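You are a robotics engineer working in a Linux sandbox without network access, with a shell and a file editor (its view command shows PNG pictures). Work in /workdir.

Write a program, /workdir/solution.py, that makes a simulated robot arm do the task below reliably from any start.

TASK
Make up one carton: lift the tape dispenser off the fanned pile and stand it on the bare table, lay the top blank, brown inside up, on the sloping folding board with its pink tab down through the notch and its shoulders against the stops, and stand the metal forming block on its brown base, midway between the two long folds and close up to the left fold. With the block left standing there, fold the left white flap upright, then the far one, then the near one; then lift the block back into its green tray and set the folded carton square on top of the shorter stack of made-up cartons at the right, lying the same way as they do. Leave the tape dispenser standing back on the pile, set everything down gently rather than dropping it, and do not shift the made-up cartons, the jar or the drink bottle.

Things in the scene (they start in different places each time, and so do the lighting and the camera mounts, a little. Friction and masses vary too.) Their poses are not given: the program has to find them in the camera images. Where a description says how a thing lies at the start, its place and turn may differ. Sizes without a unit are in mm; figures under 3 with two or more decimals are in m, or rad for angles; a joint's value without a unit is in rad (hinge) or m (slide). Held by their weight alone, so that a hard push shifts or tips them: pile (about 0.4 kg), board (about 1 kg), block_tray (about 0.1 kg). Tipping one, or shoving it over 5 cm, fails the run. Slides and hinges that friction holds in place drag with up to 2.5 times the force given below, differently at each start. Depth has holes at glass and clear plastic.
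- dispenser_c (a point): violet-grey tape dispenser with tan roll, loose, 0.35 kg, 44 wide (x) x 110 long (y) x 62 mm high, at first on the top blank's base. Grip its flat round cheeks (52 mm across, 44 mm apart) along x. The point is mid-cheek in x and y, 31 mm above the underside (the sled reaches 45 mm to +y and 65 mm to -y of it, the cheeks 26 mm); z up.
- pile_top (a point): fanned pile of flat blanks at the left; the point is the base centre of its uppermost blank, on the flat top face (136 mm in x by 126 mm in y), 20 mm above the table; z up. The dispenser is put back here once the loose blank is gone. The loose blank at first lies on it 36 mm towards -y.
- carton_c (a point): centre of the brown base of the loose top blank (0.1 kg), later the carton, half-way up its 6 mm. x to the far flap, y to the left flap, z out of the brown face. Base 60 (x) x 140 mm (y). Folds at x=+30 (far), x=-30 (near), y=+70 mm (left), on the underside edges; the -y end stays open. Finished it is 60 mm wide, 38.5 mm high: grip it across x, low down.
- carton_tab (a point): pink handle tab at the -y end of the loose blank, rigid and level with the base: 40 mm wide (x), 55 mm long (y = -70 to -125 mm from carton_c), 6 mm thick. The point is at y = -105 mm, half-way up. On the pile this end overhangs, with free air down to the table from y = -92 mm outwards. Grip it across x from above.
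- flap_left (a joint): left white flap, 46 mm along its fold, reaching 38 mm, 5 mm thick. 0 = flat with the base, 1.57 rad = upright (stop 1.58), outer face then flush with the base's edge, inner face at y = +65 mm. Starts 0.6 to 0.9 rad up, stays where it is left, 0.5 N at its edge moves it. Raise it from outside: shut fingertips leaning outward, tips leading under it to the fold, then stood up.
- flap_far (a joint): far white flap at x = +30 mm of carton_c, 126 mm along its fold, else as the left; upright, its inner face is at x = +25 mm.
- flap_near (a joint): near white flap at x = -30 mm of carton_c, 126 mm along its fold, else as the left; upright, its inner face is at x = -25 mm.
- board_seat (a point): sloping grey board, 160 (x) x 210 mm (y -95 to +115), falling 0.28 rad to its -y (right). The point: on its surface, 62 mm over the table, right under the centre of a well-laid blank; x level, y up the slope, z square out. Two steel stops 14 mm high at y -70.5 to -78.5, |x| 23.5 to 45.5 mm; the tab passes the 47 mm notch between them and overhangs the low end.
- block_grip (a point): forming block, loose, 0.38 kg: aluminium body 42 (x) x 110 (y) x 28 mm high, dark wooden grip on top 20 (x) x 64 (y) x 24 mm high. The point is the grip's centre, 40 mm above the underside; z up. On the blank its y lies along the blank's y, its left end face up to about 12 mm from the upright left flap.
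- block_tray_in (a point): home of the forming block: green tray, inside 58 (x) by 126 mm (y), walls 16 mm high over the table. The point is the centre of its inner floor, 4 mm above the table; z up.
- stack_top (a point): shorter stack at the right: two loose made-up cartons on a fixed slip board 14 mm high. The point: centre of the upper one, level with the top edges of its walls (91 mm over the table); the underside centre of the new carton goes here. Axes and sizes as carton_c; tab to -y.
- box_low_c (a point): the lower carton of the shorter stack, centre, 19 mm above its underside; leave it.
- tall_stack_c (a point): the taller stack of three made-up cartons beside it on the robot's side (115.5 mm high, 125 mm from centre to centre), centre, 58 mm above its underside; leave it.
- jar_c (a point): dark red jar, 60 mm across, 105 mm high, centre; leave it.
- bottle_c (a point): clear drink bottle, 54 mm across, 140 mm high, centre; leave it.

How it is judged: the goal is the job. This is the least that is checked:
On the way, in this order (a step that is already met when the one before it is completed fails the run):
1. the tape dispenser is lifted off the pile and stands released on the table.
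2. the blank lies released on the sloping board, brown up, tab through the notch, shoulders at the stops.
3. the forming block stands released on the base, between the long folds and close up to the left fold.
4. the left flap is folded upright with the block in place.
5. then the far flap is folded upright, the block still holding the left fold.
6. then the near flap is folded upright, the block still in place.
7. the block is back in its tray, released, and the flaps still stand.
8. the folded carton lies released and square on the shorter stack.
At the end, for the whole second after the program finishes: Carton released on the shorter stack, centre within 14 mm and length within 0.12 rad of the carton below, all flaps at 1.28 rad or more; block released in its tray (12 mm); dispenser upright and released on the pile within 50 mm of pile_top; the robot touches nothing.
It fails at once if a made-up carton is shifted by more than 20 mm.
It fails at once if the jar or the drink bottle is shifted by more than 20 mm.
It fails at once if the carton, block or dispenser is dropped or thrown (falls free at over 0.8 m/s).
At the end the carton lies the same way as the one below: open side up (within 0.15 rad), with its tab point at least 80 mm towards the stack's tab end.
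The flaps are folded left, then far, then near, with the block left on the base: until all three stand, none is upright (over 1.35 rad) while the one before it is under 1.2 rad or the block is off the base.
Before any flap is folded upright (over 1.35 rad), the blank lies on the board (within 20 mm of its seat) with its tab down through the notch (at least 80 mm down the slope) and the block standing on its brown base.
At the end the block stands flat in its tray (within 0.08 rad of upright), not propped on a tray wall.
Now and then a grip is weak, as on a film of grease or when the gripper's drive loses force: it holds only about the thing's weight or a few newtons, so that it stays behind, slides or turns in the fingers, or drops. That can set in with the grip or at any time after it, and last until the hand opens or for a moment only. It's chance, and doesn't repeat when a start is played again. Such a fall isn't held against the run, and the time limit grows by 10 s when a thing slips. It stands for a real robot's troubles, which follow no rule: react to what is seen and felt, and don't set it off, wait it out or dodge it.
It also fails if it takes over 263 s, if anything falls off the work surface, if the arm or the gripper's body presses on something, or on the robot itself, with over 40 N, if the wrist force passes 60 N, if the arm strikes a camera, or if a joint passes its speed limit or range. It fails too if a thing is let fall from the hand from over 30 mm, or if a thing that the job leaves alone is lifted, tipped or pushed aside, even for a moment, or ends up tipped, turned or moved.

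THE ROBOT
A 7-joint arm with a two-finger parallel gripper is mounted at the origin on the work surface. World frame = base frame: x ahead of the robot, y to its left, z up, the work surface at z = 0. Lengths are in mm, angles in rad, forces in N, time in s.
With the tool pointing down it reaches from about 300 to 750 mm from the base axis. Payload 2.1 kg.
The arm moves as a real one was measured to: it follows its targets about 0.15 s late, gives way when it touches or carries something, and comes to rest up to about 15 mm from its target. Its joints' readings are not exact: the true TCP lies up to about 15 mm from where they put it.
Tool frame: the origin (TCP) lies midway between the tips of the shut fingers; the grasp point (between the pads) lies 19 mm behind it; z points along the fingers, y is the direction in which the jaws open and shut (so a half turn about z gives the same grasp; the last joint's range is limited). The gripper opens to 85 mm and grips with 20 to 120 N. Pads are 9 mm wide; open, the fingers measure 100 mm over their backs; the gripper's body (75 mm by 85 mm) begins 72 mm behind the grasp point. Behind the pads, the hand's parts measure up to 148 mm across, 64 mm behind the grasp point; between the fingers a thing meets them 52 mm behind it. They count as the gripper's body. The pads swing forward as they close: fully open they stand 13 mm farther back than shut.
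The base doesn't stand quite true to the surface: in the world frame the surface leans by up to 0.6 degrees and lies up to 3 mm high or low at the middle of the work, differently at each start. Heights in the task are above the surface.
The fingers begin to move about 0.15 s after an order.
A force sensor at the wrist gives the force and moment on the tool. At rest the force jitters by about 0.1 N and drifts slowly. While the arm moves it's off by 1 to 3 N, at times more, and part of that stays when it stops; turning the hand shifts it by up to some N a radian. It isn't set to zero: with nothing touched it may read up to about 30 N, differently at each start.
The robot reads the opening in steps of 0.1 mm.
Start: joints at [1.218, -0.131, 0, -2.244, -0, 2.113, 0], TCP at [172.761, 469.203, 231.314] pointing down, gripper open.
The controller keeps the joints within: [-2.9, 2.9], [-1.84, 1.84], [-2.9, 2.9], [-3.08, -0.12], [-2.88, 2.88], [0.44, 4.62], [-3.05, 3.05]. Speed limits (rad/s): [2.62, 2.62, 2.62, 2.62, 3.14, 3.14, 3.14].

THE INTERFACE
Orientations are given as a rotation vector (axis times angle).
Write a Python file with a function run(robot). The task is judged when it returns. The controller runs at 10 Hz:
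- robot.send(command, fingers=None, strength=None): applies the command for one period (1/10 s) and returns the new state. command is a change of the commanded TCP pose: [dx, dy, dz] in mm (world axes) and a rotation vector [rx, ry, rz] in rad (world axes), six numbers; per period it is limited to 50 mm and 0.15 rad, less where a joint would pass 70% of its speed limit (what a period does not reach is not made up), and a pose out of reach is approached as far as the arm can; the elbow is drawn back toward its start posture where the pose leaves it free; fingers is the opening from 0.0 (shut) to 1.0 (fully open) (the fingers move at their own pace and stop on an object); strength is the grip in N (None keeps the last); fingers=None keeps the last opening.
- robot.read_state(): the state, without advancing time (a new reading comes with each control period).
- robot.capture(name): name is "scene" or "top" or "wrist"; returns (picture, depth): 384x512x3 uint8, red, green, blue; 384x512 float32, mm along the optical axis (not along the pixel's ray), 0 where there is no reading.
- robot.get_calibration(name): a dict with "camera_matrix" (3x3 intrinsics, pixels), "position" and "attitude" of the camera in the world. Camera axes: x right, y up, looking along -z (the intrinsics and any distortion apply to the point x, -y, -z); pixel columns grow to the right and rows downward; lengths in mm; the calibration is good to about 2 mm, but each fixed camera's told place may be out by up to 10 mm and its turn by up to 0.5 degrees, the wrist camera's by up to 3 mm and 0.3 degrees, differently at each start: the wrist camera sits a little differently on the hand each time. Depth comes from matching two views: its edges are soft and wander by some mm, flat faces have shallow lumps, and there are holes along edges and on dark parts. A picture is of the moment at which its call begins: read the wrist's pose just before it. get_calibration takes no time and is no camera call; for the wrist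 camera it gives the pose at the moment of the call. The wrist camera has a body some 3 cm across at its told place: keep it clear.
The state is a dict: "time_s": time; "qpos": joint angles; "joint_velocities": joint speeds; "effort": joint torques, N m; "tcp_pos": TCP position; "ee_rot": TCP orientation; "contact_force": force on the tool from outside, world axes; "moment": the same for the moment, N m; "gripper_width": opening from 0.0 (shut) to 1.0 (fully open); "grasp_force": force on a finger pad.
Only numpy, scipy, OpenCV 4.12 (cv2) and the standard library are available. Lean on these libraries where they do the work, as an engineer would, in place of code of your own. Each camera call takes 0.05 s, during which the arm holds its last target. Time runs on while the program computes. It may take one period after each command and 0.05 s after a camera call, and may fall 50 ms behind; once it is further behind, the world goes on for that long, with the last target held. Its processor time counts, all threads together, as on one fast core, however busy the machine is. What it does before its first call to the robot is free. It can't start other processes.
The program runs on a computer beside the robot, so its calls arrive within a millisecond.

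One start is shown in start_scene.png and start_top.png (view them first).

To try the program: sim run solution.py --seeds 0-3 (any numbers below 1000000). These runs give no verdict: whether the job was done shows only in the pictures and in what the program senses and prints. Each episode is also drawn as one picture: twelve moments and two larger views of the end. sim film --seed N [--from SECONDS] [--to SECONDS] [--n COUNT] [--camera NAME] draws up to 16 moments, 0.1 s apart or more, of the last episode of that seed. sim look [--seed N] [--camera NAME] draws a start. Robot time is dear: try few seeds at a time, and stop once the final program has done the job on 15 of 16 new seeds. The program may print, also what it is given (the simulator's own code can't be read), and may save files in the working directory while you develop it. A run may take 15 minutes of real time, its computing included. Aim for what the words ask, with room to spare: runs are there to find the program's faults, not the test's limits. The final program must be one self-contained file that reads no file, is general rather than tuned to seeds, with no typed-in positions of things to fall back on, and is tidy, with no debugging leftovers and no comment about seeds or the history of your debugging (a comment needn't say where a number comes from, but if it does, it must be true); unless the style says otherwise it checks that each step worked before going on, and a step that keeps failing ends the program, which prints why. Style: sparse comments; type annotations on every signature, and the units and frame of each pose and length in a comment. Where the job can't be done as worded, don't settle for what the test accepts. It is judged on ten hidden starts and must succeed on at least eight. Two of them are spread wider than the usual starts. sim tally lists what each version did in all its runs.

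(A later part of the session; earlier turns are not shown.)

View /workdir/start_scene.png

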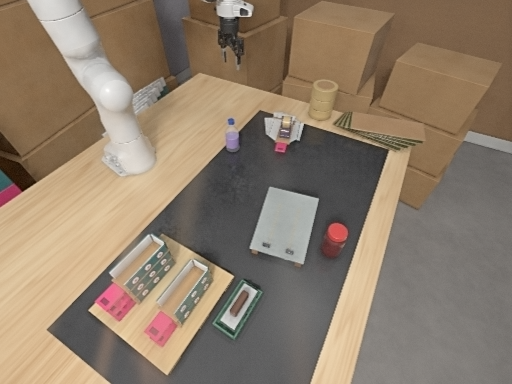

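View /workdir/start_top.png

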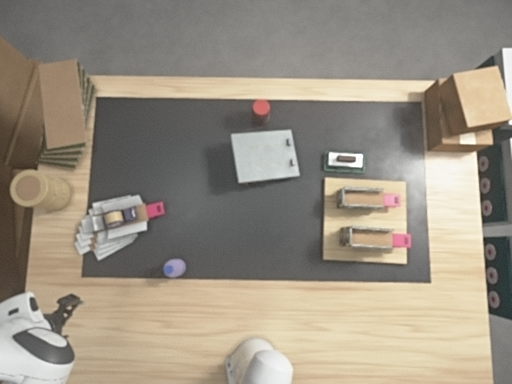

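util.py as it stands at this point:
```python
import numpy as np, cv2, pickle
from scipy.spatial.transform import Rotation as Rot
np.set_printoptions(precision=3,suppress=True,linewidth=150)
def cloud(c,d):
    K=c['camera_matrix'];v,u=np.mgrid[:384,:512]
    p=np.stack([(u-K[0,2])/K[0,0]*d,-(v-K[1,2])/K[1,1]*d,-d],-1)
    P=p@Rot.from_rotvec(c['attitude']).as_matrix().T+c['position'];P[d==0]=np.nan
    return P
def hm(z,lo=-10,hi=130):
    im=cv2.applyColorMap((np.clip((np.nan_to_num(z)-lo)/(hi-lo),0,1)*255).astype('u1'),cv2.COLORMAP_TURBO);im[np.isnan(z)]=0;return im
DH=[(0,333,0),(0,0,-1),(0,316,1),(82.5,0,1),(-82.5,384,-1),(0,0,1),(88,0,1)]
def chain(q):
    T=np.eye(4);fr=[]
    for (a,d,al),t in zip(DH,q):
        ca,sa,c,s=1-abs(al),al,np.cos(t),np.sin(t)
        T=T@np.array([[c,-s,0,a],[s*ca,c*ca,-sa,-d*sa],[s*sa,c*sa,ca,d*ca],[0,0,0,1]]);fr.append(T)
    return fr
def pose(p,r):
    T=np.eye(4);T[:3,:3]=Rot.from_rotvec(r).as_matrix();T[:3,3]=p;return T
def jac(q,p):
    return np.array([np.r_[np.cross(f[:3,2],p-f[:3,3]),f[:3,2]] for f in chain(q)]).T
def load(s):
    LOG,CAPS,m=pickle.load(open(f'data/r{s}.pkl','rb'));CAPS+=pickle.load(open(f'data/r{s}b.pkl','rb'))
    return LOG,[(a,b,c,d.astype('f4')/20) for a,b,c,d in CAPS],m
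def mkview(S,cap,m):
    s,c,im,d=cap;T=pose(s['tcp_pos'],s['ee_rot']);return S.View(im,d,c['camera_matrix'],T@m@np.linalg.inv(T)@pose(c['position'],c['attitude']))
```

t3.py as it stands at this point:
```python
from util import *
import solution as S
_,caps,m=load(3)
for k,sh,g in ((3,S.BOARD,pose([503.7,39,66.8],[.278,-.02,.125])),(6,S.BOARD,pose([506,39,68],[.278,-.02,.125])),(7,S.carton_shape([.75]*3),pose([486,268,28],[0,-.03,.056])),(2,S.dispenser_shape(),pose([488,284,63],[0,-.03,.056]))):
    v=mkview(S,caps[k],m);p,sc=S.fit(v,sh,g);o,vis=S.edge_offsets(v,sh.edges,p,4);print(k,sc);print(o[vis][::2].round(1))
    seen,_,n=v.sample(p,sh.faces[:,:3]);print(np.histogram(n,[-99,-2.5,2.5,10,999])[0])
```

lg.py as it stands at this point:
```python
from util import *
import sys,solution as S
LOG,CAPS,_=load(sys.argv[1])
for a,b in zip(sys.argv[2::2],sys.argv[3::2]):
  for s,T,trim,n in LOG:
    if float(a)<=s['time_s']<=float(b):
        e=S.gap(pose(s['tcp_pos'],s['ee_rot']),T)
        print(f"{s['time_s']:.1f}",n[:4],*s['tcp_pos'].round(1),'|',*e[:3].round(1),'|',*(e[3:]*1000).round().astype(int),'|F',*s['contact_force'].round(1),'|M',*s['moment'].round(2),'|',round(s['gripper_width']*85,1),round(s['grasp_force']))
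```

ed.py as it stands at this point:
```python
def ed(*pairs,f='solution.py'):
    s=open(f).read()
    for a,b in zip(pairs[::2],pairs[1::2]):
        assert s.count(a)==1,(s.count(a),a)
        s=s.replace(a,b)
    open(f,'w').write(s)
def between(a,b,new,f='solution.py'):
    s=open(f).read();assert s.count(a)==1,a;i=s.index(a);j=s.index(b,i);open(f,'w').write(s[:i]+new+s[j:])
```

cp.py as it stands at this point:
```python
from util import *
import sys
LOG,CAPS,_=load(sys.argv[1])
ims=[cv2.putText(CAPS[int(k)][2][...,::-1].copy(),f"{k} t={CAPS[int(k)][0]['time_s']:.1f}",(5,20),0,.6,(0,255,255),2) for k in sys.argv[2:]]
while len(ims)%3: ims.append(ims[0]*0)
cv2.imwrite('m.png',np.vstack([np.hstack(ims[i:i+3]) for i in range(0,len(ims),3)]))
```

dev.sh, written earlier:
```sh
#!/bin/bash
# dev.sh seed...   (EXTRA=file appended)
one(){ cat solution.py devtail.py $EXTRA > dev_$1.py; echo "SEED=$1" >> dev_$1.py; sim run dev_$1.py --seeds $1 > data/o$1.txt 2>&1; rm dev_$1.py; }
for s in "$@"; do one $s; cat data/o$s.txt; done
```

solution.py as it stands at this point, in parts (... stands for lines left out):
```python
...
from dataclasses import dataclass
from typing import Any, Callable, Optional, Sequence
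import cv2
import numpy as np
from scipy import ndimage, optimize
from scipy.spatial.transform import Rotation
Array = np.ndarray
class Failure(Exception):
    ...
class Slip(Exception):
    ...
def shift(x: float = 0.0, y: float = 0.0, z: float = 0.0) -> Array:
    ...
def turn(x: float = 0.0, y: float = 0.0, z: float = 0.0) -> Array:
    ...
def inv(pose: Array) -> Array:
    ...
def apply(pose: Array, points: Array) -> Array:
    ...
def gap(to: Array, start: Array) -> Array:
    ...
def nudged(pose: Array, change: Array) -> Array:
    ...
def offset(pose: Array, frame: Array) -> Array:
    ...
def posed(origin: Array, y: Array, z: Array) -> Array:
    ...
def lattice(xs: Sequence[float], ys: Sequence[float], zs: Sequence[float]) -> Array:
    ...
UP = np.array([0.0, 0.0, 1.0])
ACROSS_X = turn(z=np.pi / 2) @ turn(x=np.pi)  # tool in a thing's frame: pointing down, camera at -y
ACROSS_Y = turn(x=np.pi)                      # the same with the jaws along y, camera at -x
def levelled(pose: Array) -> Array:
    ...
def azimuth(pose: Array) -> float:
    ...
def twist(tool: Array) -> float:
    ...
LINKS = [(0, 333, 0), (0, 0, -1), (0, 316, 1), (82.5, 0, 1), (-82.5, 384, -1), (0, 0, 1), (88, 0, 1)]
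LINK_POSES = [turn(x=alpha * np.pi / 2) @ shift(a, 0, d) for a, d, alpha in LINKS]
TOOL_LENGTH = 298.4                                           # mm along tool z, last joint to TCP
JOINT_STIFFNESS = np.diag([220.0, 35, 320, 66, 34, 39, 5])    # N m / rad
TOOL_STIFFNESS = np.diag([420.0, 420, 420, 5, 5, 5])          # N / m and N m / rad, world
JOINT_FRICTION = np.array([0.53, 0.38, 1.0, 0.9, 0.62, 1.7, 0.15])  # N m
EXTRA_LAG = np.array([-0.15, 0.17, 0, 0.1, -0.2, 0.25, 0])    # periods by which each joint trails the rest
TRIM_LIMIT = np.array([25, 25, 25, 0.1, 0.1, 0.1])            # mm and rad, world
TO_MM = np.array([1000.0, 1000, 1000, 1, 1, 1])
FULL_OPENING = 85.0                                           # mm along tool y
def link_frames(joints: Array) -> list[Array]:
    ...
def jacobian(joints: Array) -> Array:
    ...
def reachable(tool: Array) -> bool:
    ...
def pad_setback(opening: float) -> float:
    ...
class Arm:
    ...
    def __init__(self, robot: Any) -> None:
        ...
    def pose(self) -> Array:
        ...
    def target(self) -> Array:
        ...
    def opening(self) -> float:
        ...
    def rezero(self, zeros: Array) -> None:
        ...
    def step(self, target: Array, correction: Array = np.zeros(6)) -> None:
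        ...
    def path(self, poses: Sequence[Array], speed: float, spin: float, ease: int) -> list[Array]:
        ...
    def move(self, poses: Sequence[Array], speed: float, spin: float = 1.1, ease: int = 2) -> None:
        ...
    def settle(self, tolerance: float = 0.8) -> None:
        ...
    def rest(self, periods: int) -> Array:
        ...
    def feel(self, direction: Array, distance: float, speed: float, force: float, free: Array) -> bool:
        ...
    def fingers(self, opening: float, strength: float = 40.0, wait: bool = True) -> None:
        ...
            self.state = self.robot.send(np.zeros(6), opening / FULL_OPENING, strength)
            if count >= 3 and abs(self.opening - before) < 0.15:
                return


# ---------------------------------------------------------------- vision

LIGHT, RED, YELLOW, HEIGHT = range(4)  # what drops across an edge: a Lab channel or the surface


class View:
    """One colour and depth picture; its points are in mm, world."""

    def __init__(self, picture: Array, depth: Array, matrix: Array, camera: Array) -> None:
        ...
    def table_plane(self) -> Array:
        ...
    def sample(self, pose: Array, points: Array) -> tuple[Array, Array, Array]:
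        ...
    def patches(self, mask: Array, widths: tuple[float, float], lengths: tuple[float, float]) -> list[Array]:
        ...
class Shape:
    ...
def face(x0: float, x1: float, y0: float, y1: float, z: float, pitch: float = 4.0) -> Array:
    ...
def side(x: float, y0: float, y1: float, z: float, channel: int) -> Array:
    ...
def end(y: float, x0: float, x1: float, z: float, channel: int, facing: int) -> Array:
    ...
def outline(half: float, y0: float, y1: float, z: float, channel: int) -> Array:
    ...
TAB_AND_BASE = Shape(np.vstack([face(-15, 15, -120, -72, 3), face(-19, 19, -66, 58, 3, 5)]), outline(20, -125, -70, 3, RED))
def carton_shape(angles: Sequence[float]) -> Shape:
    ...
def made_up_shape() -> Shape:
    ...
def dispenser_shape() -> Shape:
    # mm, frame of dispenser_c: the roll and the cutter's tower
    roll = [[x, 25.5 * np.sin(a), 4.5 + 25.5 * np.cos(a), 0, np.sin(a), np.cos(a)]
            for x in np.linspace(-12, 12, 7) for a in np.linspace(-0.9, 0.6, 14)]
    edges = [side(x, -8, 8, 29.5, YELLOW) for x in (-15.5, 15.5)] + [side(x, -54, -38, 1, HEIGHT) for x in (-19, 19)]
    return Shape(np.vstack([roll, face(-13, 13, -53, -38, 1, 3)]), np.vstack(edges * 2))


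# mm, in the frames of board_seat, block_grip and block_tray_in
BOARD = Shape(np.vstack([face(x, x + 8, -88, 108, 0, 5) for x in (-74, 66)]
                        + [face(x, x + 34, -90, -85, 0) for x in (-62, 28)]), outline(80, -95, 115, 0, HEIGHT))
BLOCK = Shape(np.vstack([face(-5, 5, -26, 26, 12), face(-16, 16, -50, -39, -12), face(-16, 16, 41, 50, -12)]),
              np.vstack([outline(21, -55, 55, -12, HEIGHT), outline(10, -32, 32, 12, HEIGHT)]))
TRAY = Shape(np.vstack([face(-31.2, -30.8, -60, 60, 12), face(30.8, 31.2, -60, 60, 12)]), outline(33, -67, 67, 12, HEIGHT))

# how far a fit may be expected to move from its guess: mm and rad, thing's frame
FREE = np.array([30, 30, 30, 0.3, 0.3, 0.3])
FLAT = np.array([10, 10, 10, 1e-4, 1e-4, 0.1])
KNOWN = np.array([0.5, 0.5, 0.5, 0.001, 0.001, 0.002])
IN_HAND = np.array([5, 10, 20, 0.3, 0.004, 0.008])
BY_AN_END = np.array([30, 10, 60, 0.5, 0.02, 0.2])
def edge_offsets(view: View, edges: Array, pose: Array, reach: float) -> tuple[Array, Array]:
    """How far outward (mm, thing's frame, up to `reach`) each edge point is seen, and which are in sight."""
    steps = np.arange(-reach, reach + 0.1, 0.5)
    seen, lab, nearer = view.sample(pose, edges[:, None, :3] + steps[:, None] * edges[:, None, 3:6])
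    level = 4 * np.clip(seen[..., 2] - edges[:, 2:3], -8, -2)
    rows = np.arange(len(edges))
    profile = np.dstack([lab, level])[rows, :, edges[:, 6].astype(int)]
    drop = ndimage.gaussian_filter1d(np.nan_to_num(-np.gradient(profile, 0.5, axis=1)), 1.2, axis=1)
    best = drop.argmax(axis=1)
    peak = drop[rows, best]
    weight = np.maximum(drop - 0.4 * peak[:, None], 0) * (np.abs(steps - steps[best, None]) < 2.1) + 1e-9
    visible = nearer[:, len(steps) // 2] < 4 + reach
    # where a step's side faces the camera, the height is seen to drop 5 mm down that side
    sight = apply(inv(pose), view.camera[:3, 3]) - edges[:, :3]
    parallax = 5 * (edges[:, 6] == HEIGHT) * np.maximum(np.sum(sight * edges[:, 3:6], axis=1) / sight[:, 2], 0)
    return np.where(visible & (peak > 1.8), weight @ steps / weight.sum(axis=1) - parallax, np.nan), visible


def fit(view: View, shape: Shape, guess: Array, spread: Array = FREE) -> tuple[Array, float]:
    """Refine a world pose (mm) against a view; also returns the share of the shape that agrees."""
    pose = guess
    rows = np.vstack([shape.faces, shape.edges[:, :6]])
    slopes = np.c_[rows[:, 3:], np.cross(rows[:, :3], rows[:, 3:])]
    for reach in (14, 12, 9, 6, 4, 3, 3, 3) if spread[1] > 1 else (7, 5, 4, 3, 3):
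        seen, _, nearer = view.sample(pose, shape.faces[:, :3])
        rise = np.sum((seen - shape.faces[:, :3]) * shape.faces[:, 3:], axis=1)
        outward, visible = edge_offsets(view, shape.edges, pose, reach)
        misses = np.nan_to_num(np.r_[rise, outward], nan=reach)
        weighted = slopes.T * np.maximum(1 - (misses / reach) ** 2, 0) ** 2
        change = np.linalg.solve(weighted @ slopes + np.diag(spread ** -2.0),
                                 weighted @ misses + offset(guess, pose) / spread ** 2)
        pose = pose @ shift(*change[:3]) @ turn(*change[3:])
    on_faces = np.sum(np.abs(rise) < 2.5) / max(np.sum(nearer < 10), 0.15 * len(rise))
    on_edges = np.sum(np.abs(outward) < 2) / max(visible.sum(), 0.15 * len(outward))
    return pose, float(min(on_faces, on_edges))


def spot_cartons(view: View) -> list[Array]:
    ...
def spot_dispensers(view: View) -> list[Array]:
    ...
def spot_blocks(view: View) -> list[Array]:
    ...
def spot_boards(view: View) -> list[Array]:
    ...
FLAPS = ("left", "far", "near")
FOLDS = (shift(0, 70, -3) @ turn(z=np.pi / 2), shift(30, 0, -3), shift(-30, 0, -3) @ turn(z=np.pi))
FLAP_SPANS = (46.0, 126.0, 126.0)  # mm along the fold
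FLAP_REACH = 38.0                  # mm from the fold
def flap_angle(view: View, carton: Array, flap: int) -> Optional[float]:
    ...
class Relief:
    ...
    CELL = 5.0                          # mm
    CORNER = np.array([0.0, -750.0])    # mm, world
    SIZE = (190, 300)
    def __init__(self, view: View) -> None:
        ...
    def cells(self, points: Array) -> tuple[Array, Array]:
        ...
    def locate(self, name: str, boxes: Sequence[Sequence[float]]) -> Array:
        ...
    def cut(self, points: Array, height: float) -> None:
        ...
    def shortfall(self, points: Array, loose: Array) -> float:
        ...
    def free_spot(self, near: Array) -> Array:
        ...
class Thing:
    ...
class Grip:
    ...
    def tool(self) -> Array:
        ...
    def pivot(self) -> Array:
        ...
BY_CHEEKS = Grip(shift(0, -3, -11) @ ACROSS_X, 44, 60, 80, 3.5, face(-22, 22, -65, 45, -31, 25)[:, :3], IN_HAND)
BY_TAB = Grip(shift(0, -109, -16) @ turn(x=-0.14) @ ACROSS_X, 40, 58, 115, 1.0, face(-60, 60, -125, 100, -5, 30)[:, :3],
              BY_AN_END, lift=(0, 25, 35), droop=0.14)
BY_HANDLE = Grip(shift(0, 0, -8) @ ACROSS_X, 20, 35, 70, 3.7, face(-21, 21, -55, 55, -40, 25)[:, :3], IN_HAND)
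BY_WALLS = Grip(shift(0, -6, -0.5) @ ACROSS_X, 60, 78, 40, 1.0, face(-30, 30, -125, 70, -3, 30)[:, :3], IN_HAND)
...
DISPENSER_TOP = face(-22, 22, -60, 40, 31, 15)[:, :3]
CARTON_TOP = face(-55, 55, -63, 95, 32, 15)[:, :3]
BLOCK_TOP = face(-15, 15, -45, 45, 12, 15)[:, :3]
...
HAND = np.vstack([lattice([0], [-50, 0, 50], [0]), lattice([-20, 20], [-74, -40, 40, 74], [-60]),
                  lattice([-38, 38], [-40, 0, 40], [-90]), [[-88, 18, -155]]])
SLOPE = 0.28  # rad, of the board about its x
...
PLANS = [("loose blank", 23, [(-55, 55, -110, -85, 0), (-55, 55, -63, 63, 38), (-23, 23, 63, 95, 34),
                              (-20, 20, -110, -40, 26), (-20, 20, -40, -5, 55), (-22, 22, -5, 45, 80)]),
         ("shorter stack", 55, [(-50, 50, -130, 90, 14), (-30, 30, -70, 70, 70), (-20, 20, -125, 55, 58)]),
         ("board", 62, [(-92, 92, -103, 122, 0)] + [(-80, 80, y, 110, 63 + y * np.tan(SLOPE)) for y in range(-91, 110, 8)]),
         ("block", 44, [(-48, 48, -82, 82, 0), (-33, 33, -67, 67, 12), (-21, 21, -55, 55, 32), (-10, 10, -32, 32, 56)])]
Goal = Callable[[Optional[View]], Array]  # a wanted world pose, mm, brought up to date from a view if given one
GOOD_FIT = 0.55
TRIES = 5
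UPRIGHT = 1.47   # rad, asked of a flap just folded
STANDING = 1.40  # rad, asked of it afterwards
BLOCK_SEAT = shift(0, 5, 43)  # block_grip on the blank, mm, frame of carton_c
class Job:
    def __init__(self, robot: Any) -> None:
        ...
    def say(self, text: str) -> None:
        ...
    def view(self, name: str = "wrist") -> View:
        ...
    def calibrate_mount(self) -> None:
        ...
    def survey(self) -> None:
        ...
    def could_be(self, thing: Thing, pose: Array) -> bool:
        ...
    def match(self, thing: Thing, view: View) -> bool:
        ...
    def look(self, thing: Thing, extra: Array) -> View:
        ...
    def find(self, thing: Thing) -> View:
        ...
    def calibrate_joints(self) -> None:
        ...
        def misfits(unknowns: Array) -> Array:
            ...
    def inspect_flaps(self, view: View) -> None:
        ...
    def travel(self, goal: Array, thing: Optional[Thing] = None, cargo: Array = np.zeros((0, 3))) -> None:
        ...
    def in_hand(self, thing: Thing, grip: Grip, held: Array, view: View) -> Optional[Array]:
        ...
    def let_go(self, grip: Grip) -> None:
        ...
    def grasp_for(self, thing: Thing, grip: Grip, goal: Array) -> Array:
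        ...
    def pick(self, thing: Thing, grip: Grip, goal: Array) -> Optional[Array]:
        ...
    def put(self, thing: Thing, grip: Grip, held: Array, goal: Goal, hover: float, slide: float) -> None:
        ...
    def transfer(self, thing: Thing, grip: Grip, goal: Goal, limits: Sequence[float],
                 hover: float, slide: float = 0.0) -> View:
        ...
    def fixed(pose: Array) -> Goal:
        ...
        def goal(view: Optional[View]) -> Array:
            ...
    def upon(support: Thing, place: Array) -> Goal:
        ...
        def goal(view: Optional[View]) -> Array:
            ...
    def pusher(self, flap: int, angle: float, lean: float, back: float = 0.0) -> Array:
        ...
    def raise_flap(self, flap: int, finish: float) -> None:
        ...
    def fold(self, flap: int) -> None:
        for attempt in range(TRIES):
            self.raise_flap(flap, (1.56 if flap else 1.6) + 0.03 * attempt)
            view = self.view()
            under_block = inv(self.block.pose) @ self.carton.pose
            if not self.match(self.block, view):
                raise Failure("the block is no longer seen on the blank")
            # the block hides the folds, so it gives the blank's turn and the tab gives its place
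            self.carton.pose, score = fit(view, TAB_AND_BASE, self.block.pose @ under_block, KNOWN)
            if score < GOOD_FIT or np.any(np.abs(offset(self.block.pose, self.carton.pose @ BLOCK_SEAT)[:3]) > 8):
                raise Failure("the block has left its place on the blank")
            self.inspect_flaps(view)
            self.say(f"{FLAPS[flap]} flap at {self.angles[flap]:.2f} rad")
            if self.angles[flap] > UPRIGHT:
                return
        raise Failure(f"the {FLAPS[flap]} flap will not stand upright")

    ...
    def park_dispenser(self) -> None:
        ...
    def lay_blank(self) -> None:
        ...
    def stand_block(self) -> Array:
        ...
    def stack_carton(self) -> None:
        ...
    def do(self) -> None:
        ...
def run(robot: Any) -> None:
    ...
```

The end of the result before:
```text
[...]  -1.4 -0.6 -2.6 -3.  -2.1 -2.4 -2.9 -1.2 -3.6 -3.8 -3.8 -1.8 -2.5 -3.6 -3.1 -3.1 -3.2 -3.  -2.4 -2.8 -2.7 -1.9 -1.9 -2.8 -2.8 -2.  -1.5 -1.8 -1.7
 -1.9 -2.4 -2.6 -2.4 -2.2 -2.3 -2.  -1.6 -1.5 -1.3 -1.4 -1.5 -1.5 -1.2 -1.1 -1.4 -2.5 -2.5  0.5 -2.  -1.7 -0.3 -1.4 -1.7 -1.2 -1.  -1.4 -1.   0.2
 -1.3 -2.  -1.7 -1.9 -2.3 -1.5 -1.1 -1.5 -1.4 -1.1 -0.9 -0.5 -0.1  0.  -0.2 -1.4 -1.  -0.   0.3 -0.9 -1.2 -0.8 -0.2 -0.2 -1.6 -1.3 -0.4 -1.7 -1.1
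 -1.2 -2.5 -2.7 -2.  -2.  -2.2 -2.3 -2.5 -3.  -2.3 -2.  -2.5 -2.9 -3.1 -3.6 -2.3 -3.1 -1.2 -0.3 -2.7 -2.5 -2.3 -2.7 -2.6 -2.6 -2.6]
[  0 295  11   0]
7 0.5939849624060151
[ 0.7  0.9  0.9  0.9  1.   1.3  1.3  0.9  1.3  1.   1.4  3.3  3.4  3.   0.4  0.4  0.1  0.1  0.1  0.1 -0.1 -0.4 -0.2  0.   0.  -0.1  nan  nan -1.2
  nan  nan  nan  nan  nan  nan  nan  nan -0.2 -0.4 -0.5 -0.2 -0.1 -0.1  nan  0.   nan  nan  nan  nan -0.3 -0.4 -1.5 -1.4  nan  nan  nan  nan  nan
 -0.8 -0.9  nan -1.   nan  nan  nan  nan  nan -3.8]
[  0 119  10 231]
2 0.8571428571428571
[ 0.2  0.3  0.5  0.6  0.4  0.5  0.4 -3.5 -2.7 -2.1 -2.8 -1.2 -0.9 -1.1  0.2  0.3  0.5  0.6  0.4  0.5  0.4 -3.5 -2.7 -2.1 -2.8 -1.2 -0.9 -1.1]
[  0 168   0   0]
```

```bash
cd /workdir; cat > t3.py <<'E'
from util import *
import solution as S,re
B2=S.Shape(S.BOARD.faces,S.outline(80,-95,115,0,S.LIGHT))
for seed in (3,4,6):
  _,caps,m=load(seed)
  for l in open(f'data/r{seed}.txt'):
    r=re.search(r'match (\d+) board \w+ \[.*?\] \[(.*)\]',l)
    if not r: continue
    k=int(r[1]);g=np.array(r[2].split(),float);g=pose(g[:3],g[3:]);v=mkview(S,caps[k],m);p,sc=S.fit(v,B2,g);o,vis=S.edge_offsets(v,B2.edges,p,4)
    print(seed,k,round(sc,2),S.offset(p,g),[(np.nanmedian(o[mm]).round(1).item(),np.nanstd(o[mm]).round(1).item()) for mm in (B2.edges[:,3]==-1,B2.edges[:,3]==1,B2.edges[:,4]==-1,B2.edges[:,4]==1)])
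E
python3 t3.py; python3 lg.py 3 107.2 110 | cut -c1-120
```

```text
3 3 1.0 [ 0.317 -0.854 -0.122 -0.002 -0.001 -0.007] [(-0.2, 0.1), (-0.2, 0.1), (-0.2, 0.1), (-0.3, 0.2)]
3 5 1.0 [ 1.161 -0.793 -0.191  0.     0.     0.004] [(-0.3, 0.1), (-0.2, 0.1), (-0.2, 0.1), (-0.2, 0.2)]
3 6 0.99 [-1.036 -0.896 -0.125 -0.001 -0.001 -0.011] [(-0.0, 0.1), (-0.1, 0.1), (-0.2, 0.1), (-0.2, 0.2)]
4 3 1.0 [ 0.57  -1.183 -0.384  0.     0.    -0.004] [(-0.1, 0.1), (-0.1, 0.1), (-0.2, 0.1), (-0.2, 0.1)]
4 5 1.0 [ 0.012 -1.057 -0.387 -0.    -0.001  0.01 ] [(-0.2, 0.1), (-0.2, 0.1), (-0.1, 0.1), (-0.0, 0.1)]
4 6 0.97 [ 0.367 -1.058 -0.23   0.    -0.001 -0.013] [(-0.1, 0.1), (-0.1, 0.1), (-0.2, 0.1), (-0.2, 0.1)]
6 3 1.0 [ 1.128 -1.227 -0.365 -0.001 -0.002 -0.003] [(-0.5, 0.1), (-0.5, 0.1), (-0.7, 0.1), (-0.8, 0.2)]
6 5 1.0 [-0.08  -7.047 -0.629 -0.008 -0.001 -0.006] [(-0.6, 0.1), (-0.5, 0.1), (-0.7, 0.1), (-0.7, 0.1)]
6 6 1.0 [ 1.726 -2.107 -0.439 -0.002 -0.003  0.01 ] [(-0.3, 0.1), (-0.3, 0.1), (-0.6, 0.1), (-0.6, 0.2)]
107.3 move 498.4 26.9 125.2 | 5.8 -5.2 5.4 | -8 -28 43 |F 2.3 0.5 -2.4 |M -0.7 -0.05 -0.03 | 16.6 69
107.4 move 498.3 26.8 125.1 | 5.7 -5.3 4.7 | -8 -28 43 |F 2.1 0.5 -2.5 |M -0.71 -0.04 -0.03 | 16.6 69
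107.5 move 498.1 26.7 125.2 | 5.5 -5.4 2.7 | -9 -27 42 |F 2.3 0.6 -2.8 |M -0.71 -0.05 -0.03 | 16.6 69
107.6 move 497.7 26.7 126.6 | 5.1 -5.4 0.1 | -9 -26 42 |F 2.2 0.7 -2.8 |M -0.72 -0.05 -0.03 | 16.6 69
107.7 move 497.1 26.7 130.8 | 4.4 -5.1 -2.0 | -9 -26 41 |F 2.1 0.6 -3.2 |M -0.72 -0.02 -0.03 | 16.6 69
107.8 move 497.2 26.1 138.4 | 3.8 -4.0 -2.0 | -8 -28 41 |F 1.5 0.7 -3.5 |M -0.67 -0.02 -0.02 | 16.6 69
107.9 move 498.3 23.9 147.7 | 3.1 -2.5 0.1 | -6 -30 41 |F 2.1 0.2 -3.1 |M -0.62 -0.01 -0.02 | 16.6 69
108.0 move 500.2 18.8 156.1 | 1.9 -0.9 2.8 | -3 -32 42 |F 1.8 0.3 -1.9 |M -0.54 0.04 -0.0 | 16.6 69
108.1 move 503.2 10.3 161.1 | 0.2 0.7 4.6 | 0 -33 44 |F 2.6 1.3 -1.3 |M -0.44 -0.02 -0.03 | 18.3 30
108.2 move 506.3 -1.4 163.3 | -2.4 1.5 5.2 | 2 -33 45 |F 2.4 0.9 -2.7 |M -0.54 0.01 -0.03 | 15.9 74
108.3 move 510.3 -15.1 163.8 | -5.0 1.7 5.3 | 4 -32 45 |F 1.5 1.3 -2.5 |M -0.5 0.09 -0.01 | 15.9 74
108.4 move 516.6 -29.9 162.7 | -5.4 1.4 4.2 | 2 -34 44 |F 2.2 1.0 -2.8 |M -0.49 0.05 -0.02 | 15.9 74
108.5 move 523.5 -44.4 161.5 | -5.2 1.5 3.0 | 1 -34 45 |F 1.8 -0.0 -3.4 |M -0.44 0.06 -0.03 | 15.9 74
108.6 move 530.7 -58.6 160.9 | -4.7 1.8 2.4 | 1 -33 46 |F 2.4 0.1 -3.1 |M -0.37 0.04 -0.03 | 15.9 74
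108.7 move 537.8 -72.8 160.8 | -4.4 2.0 2.3 | 1 -31 46 |F 2.9 0.1 -3.0 |M -0.31 0.04 -0.02 | 15.9 74
108.8 move 544.7 -87.2 160.9 | -4.2 2.1 2.3 | 1 -31 47 |F 2.5 0.5 -2.5 |M -0.26 0.04 -0.03 | 15.9 74
108.9 move 551.4 -101.4 160.7 | -4.0 1.9 2.6 | 0 -31 48 |F 1.9 1.2 -2.9 |M -0.22 0.03 -0.03 | 15.9 74
109.0 move 557.4 -114.6 159.6 | -3.7 1.0 3.2 | -1 -29 47 |F 2.9 -0.0 -2.5 |M -0.19 0.02 -0.02 | 15.9 74
109.1 move 562.3 -125.8 157.0 | -3.5 -0.2 3.9 | -3 -26 47 |F 3.0 -0.3 -2.6 |M -0.17 0.02 -0.03 | 15.9 74
109.2 move 566.2 -134.3 152.1 | -2.6 -2.1 4.8 | -7 -23 45 |F 2.3 0.2 -1.6 |M -0.15 0.01 -0.03 | 15.9 74
109.3 move 568.8 -139.5 144.6 | -1.7 -3.7 5.3 | -11 -20 44 |F 3.3 -0.1 -2.5 |M -0.12 -0.01 -0.03 | 15.9 74
109.4 move 569.9 -141.9 135.0 | -1.3 -4.6 5.3 | -13 -17 42 |F 2.3 0.4 -2.6 |M -0.11 0.04 -0.02 | 15.9 74
109.5 move 570.8 -143.4 125.0 | -0.5 -5.8 5.7 | -14 -15 41 |F 2.7 0.9 -2.8 |M -0.02 0.01 -0.02 | 15.9 74
109.6 move 571.2 -144.8 114.8 | -0.1 -7.2 6.2 | -16 -14 40 |F 2.5 0.7 -2.4 |M -0.07 0.02 -0.03 | 15.9 74
109.7 move 571.5 -144.7 104.5 | 0.2 -7.1 6.5 | -17 -13 41 |F 2.2 0.6 -2.9 |M -0.04 0.02 -0.02 | 15.9 74
109.8 move 571.8 -144.0 94.5 | 0.4 -6.4 6.8 | -17 -12 43 |F 2.9 0.7 -2.7 |M -0.01 0.01 -0.01 | 15.9 74
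109.9 move 571.9 -143.7 85.2 | 0.6 -6.1 6.7 | -18 -12 43 |F 2.1 0.7 -3.0 |M -0.0 0.01 -0.01 | 15.9 74
```

```bash
cd /workdir; python3 - <<'E'
from ed import *
ed('LIGHT, RED, YELLOW, HEIGHT = range(4)  # what drops across an edge: a Lab channel or the surface','# what drops across an edge: a Lab channel, or the surface; or the lightness changes either way\nLIGHT, RED, YELLOW, HEIGHT, CONTRAST = range(5)',
'outline(80, -95, 115, 0, HEIGHT)','outline(80, -95, 115, 0, CONTRAST)','np.dstack([lab, level])','np.dstack([lab, level, lab[..., LIGHT]])',
'    best = drop.argmax','    drop = np.maximum(drop, -0.4 * drop * (edges[:, 6:] == CONTRAST))\n    best = drop.argmax',
'for x in (-19, 19)','for x in (-17.5, 17.5)','max(visible.sum(), 0.15','max((visible.sum() + np.isfinite(outward).sum()) / 2, 0.15','(1.56 if flap else 1.6)','(1.54 if flap else 1.59)')
E
cat > drop.py <<'E'
PLAN={7:{0:14,2:18,4:16},2:{1:16,3:14,5:14},8:{1:10,2:12,3:8}}
ST={'n':-1,'k':None,'done':set()}
_tr=Job.transfer;_put=Job.put
def tr(s,*a): ST['n']+=1;return _tr(s,*a)
def put(s,*a):
    ST['k']=0;r=_put(s,*a);ST['k']=None;ST['done'].add(ST['n']);return r
Job.transfer=tr;Job.put=put
def tamper(rec,f,g):
    at=PLAN[SEED].get(ST['n'])
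    if at and ST['k'] is not None and ST['n'] not in ST['done']:
        ST['k']+=1
        if ST['k']==at: ev('DROP');return (rec.job.arm.opening+14)/85,g
        if ST['k']==at+3: return 0.,g
    return f,g
E
time EXTRA=drop.py ./dev.sh 7 2 8; grep -h -A9 DROP data/r[728].txt
```

```text
seed 7: ran (40.44 s, 0.59 s of it while the program computed)
  peaks (forces smoothed over 0.04 s; joint_speed as a share of its limit): {'wrist_N': 7.09, 'joint_speed': 0.48}
  printed:
      21.6 s  lost the dispenser: it left the fingers
    Stopped: cannot find the dispenser lying the right way up
seed 7 drawn, picture: /workdir/pics/film_23_7.png
1 run
seed 2: ran (79.34 s, 0.64 s of it while the program computed)
  peaks (forces smoothed over 0.04 s; joint_speed as a share of its limit): {'wrist_N': 9.45, 'joint_speed': 0.43}
  printed:
      32.1 s  dispenser set down 1.6 mm from its place
      41.7 s  lost the carton: it left the fingers
      50.9 s  poor grip on the carton: 0 N at 0 mm
      58.8 s  poor grip on the carton: 0 N at 0 mm
      66.7 s  poor grip on the carton: 0 N at 0 mm
      74.6 s  poor grip on the carton: 0 N at 0 mm
    Stopped: the carton is not in its place after 5 tries
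seed 2 drawn, picture: /workdir/pics/film_21_2.png
1 run
seed 8: ran (160.02 s, 0.68 s of it while the program computed)
  peaks (forces smoothed over 0.04 s; joint_speed as a share of its limit): {'wrist_N': 16.22, 'joint_speed': 0.49}
  printed:
      30.2 s  dispenser set down 0.9 mm from its place
      39.8 s  lost the carton: it left the fingers
      63.0 s  carton set down 1.4 mm from its place
      72.4 s  lost the block: it left the fingers
      81.1 s  poor grip on the block: it left the fingers
     100.2 s  block set down 0.7 mm from its place
     111.2 s  left flap at 1.59 rad
     122.3 s  far flap at 1.58 rad
     132.5 s  near flap at 1.58 rad
     141.4 s  lost the block: it left the fingers
    Stopped: cannot find the block lying the right way up
seed 8 drawn, picture: /workdir/pics/film_22_8.png
1 run
  41.0 DROP
  41.7 lost the carton: it left the fingers
  44.9   match 16 carton True [0.9  0.88 0.  ] [527.313 221.456  23.511   0.145   0.427  -0.254]
  46.4   match 17 carton True [0.   0.91 0.91] [527.78  222.215  23.595   0.145   0.427  -0.256]
  46.4   upon board 0.0 [ 0.  0.  0.  0. -0. -0.]
  48.2   upon carton 1.0 [0.363 0.253 0.302 0.    0.    0.   ]
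  49.6   feel True 50 41.2 [ 0.4 -0.4  9.8]
  50.9 poor grip on the carton: 0 N at 0 mm
  54.3   match 19 carton True [1.  0.9 0.9] [527.524 222.268  23.497   0.155   0.427  -0.3  ]
  54.3   upon board 0.0 [ 0.  0.  0.  0. -0. -0.]
--
  20.9 DROP
  21.6 lost the dispenser: it left the fingers
  24.7   match 11 dispenser False [1. 1. 0.] [393.271 402.945  96.659   0.004  -0.012  -0.123]
  26.5   match 12 dispenser False [1. 0. 0.] [393.271 402.945  96.659   0.004  -0.012  -0.123]
  28.2   match 13 dispenser False [0. 0. 0.] [393.271 402.945  96.659   0.004  -0.012  -0.123]
  29.8   match 14 dispenser False [0. 0. 0.] [393.271 402.945  96.659   0.004  -0.012  -0.123]
  31.3   match 15 dispenser False [0. 0. 0.] [393.271 402.945  96.659   0.004  -0.012  -0.123]
  32.9   match 16 dispenser False [0. 0. 0.] [393.271 402.945  96.659   0.004  -0.012  -0.123]
  34.4   match 17 dispenser False [0. 0. 0.] [393.271 402.945  96.659   0.004  -0.012  -0.123]
  35.9   match 18 dispenser False [0. 0. 0.] [393.271 402.945  96.659   0.004  -0.012  -0.123]
--
  39.1 DROP
  39.8 lost the carton: it left the fingers
  43.0   match 16 carton True [0.95 0.99 0.  ] [461.361 315.644  23.387  -0.001  -0.      0.15 ]
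  44.5   match 17 carton True [0. 1. 1.] [461.101 316.247  23.65    0.      0.003   0.152]
  44.5   upon board 0.0 [-0. -0. -0. -0. -0. -0.]
  46.0   upon carton 0.97 [-0.299  0.261  0.027 -0.    -0.    -0.001]
  47.3   feel False 50 41.7 [-0.1  0.1 -0.3]
  49.7   inhand 19 carton 0.82 [ 0.069  0.006 -2.602 -0.129 -0.002  0.015] 32.8 114.7
  55.5   inhand 20 carton 0.95 [-0.319 -1.328 -2.537 -0.122 -0.    -0.002] 32.8 114.7
  55.5   upon board 0.92 [-0.124 -3.074 -0.035  0.    -0.    -0.001]
--
  71.7 DROP
  72.4 lost the block: it left the fingers
  75.2   match 25 block True [0.97 0.94 0.  ] [ 686.17  -164.312   44.393   -0.001   -0.011   -0.143]
  77.0   match 26 block True [0.   0.96 0.96] [ 686.036 -164.169   44.531    0.001   -0.01    -0.144]
  77.0   upon carton 0.0 [ 0.  0.  0. -0.  0.  0.]
  78.6   upon block 0.98 [ 0.18  -0.59   0.132  0.     0.    -0.002]
  79.8   feel False 50 42.2 [ 0.1 -0.2 -0. ]
  81.1 poor grip on the block: it left the fingers
  81.6   feel True 17.0 -1.1 [-4.5  1.3 12.6]
  84.3   match 28 block True [0.98 0.97 0.97] [ 687.439 -164.624   44.543    0.003    0.001   -0.146]
--
 140.7 DROP
 141.4 lost the block: it left the fingers
 144.3   match 39 block False [0.98 0.94 0.  ] [ 560.299 -130.645  167.211    0.159   -0.019    0.028]
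 146.0   match 40 block False [0.  0.5 0. ] [ 560.299 -130.645  167.211    0.159   -0.019    0.028]
 147.8   match 41 block False [0.5 0.  0. ] [ 560.299 -130.645  167.211    0.159   -0.019    0.028]
 149.3   match 42 block False [0.   0.16 0.  ] [ 560.299 -130.645  167.211    0.159   -0.019    0.028]
 150.9   match 43 block False [0.   0.17 0.  ] [ 560.299 -130.645  167.211    0.159   -0.019    0.028]
 152.4   match 44 block False [0.17 0.   0.  ] [ 560.299 -130.645  167.211    0.159   -0.019    0.028]
 154.0   match 45 block False [0. 0. 0.] [ 560.299 -130.645  167.211    0.159   -0.019    0.028]
 155.4   match 46 block False [0. 0. 0.] [ 560.299 -130.645  167.211    0.159   -0.019    0.028]

real	4m1.626s
user	0m0.133s
sys	0m0.032s
```

```bash
cd /workdir; python3 cp.py 7 10 11 12; mv m.png a.png; python3 cp.py 2 16 17 18; mv m.png b.png; python3 cp.py 8 39 40 42; python3 -c "
import cv2,numpy as np;cv2.imwrite('m.png',np.vstack([cv2.imread(f+'.png') for f in 'abm']))"; python3 lg.py 8 80 82.2 | cut -c1-130; sed -n '/81.6/,/100.2/p' data/r8.txt
```

View /workdir/m.png

```text
80.0 sett 689.7 -175.1 45.7 | 3.5 -10.3 8.9 | -20 -12 30 |F 1.1 -0.4 3.6 |M -0.09 0.09 0.02 | 35.0 0
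80.1 sett 690.0 -175.2 45.4 | 3.8 -10.4 8.7 | -21 -13 30 |F 1.1 -0.4 4.5 |M -0.08 0.07 0.02 | 35.0 0
80.2 pick 690.3 -175.3 45.5 | 4.1 -10.5 8.8 | -21 -14 30 |F 1.1 -0.5 4.1 |M -0.08 0.08 0.02 | 35.0 0
80.3 pick 690.3 -175.3 45.5 | 4.1 -10.5 8.8 | -21 -14 30 |F 1.1 -0.5 4.0 |M -0.08 0.08 0.02 | 29.1 0
80.4 pick 690.5 -175.3 46.1 | 4.3 -10.6 9.3 | -21 -15 30 |F 1.1 -0.5 1.9 |M -0.11 -0.07 0.02 | 16.6 70
80.5 pick 690.7 -175.4 46.1 | 4.5 -10.6 9.3 | -21 -15 30 |F 1.0 -0.4 4.3 |M -0.08 0.14 0.02 | 16.6 70
80.6 move 690.7 -175.4 46.1 | 4.5 -10.6 9.3 | -21 -15 30 |F -0.2 -0.1 5.0 |M -0.01 0.48 0.01 | 16.6 70
80.7 move 691.0 -175.5 46.7 | 4.8 -10.7 9.4 | -21 -16 30 |F -0.1 -0.3 1.6 |M -0.01 0.49 0.02 | 18.8 22
80.8 move 691.1 -175.6 50.1 | 4.9 -10.8 11.3 | -22 -17 30 |F 0.8 -0.0 2.1 |M -0.06 0.23 0.02 | 18.9 17
80.9 move 691.1 -175.6 55.9 | 5.0 -10.8 14.0 | -22 -16 30 |F 0.7 -0.9 2.9 |M -0.05 0.24 0.01 | 18.9 14
81.0 move 691.0 -175.6 61.4 | 4.9 -10.8 15.3 | -22 -16 30 |F 0.6 -0.4 3.4 |M -0.06 0.18 0.01 | 18.3 15
81.1 move 690.4 -175.6 66.3 | 4.3 -10.8 15.9 | -21 -13 29 |F -1.1 0.5 6.2 |M 0.01 0.67 0.02 | 6.3 2
81.2 pick 691.2 -175.9 71.2 | 5.1 -11.1 17.4 | -22 -14 29 |F 1.4 -0.5 5.0 |M -0.08 0.07 0.01 | 0.0 0
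81.3 feel 691.6 -176.0 71.7 | 5.5 -11.2 17.9 | -22 -15 29 |F 1.1 -0.5 4.2 |M -0.07 0.1 0.02 | 0.0 0
81.4 feel 691.0 -175.8 69.2 | 5.0 -11.0 18.2 | -21 -13 29 |F 1.1 -0.4 5.1 |M -0.08 0.08 0.01 | 0.0 0
81.5 feel 691.1 -175.8 63.6 | 5.0 -11.0 15.5 | -21 -15 29 |F -6.4 1.4 20.1 |M 0.46 2.36 0.01 | -0.0 8
81.6 feel 691.4 -175.9 63.6 | 5.4 -11.1 8.7 | -22 -17 29 |F -3.1 0.8 17.6 |M 0.34 1.22 0.01 | 0.0 7
81.7 let_ 691.4 -175.9 63.7 | 5.4 -11.1 8.8 | -22 -17 29 |F -2.6 0.3 14.9 |M 0.18 1.14 0.02 | 0.0 5
81.8 let_ 693.2 -176.3 64.2 | 7.1 -11.5 9.3 | -23 -22 29 |F 3.6 -0.5 7.8 |M -0.09 -0.6 0.02 | 5.9 1
81.9 let_ 695.3 -176.7 64.1 | 9.3 -11.9 9.2 | -25 -30 30 |F 3.1 -0.6 16.6 |M 0.02 -0.89 0.01 | 20.8 8
82.0 let_ 694.9 -176.7 62.4 | 8.9 -11.9 7.6 | -25 -30 29 |F 1.5 -1.0 4.9 |M -0.09 0.03 0.02 | 34.5 0
82.1 let_ 691.5 -175.9 57.1 | 5.4 -11.1 2.2 | -23 -21 29 |F 0.3 -0.3 3.8 |M -0.07 0.13 0.01 | 35.0 0
  81.6   feel True 17.0 -1.1 [-4.5  1.3 12.6]
  84.3   match 28 block True [0.98 0.97 0.97] [ 687.439 -164.624   44.543    0.003    0.001   -0.146]
  84.3   upon carton 0.0 [ 0.  0.  0. -0.  0.  0.]
  86.2   upon block 0.98 [ 0.127 -0.576  0.169 -0.     0.    -0.001]
  87.4   feel False 50 42.7 [-0.2 -0.1 -0.1]
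  89.3   inhand 30 block 0.94 [ 0.365  0.202 -0.237  0.     0.006 -0.01 ] 16.6 70.4
  94.0   inhand 31 block 0.92 [ 0.51   0.462 -0.115  0.001  0.007 -0.013] 16.6 70.4
  94.0   upon carton 0.99 [-0.446  0.351  0.032 -0.     0.     0.003]
  95.5   feel False 30 25.0 [-0.1 -0.1 -0.2]
  97.3   feel True 18 5.0 [-2.1 -1.9  6.8]
 100.2   match 32 block True [0.99 0.99 0.99] [ 471.208 -106.995  107.943    0.278   -0.001    0.079]
```

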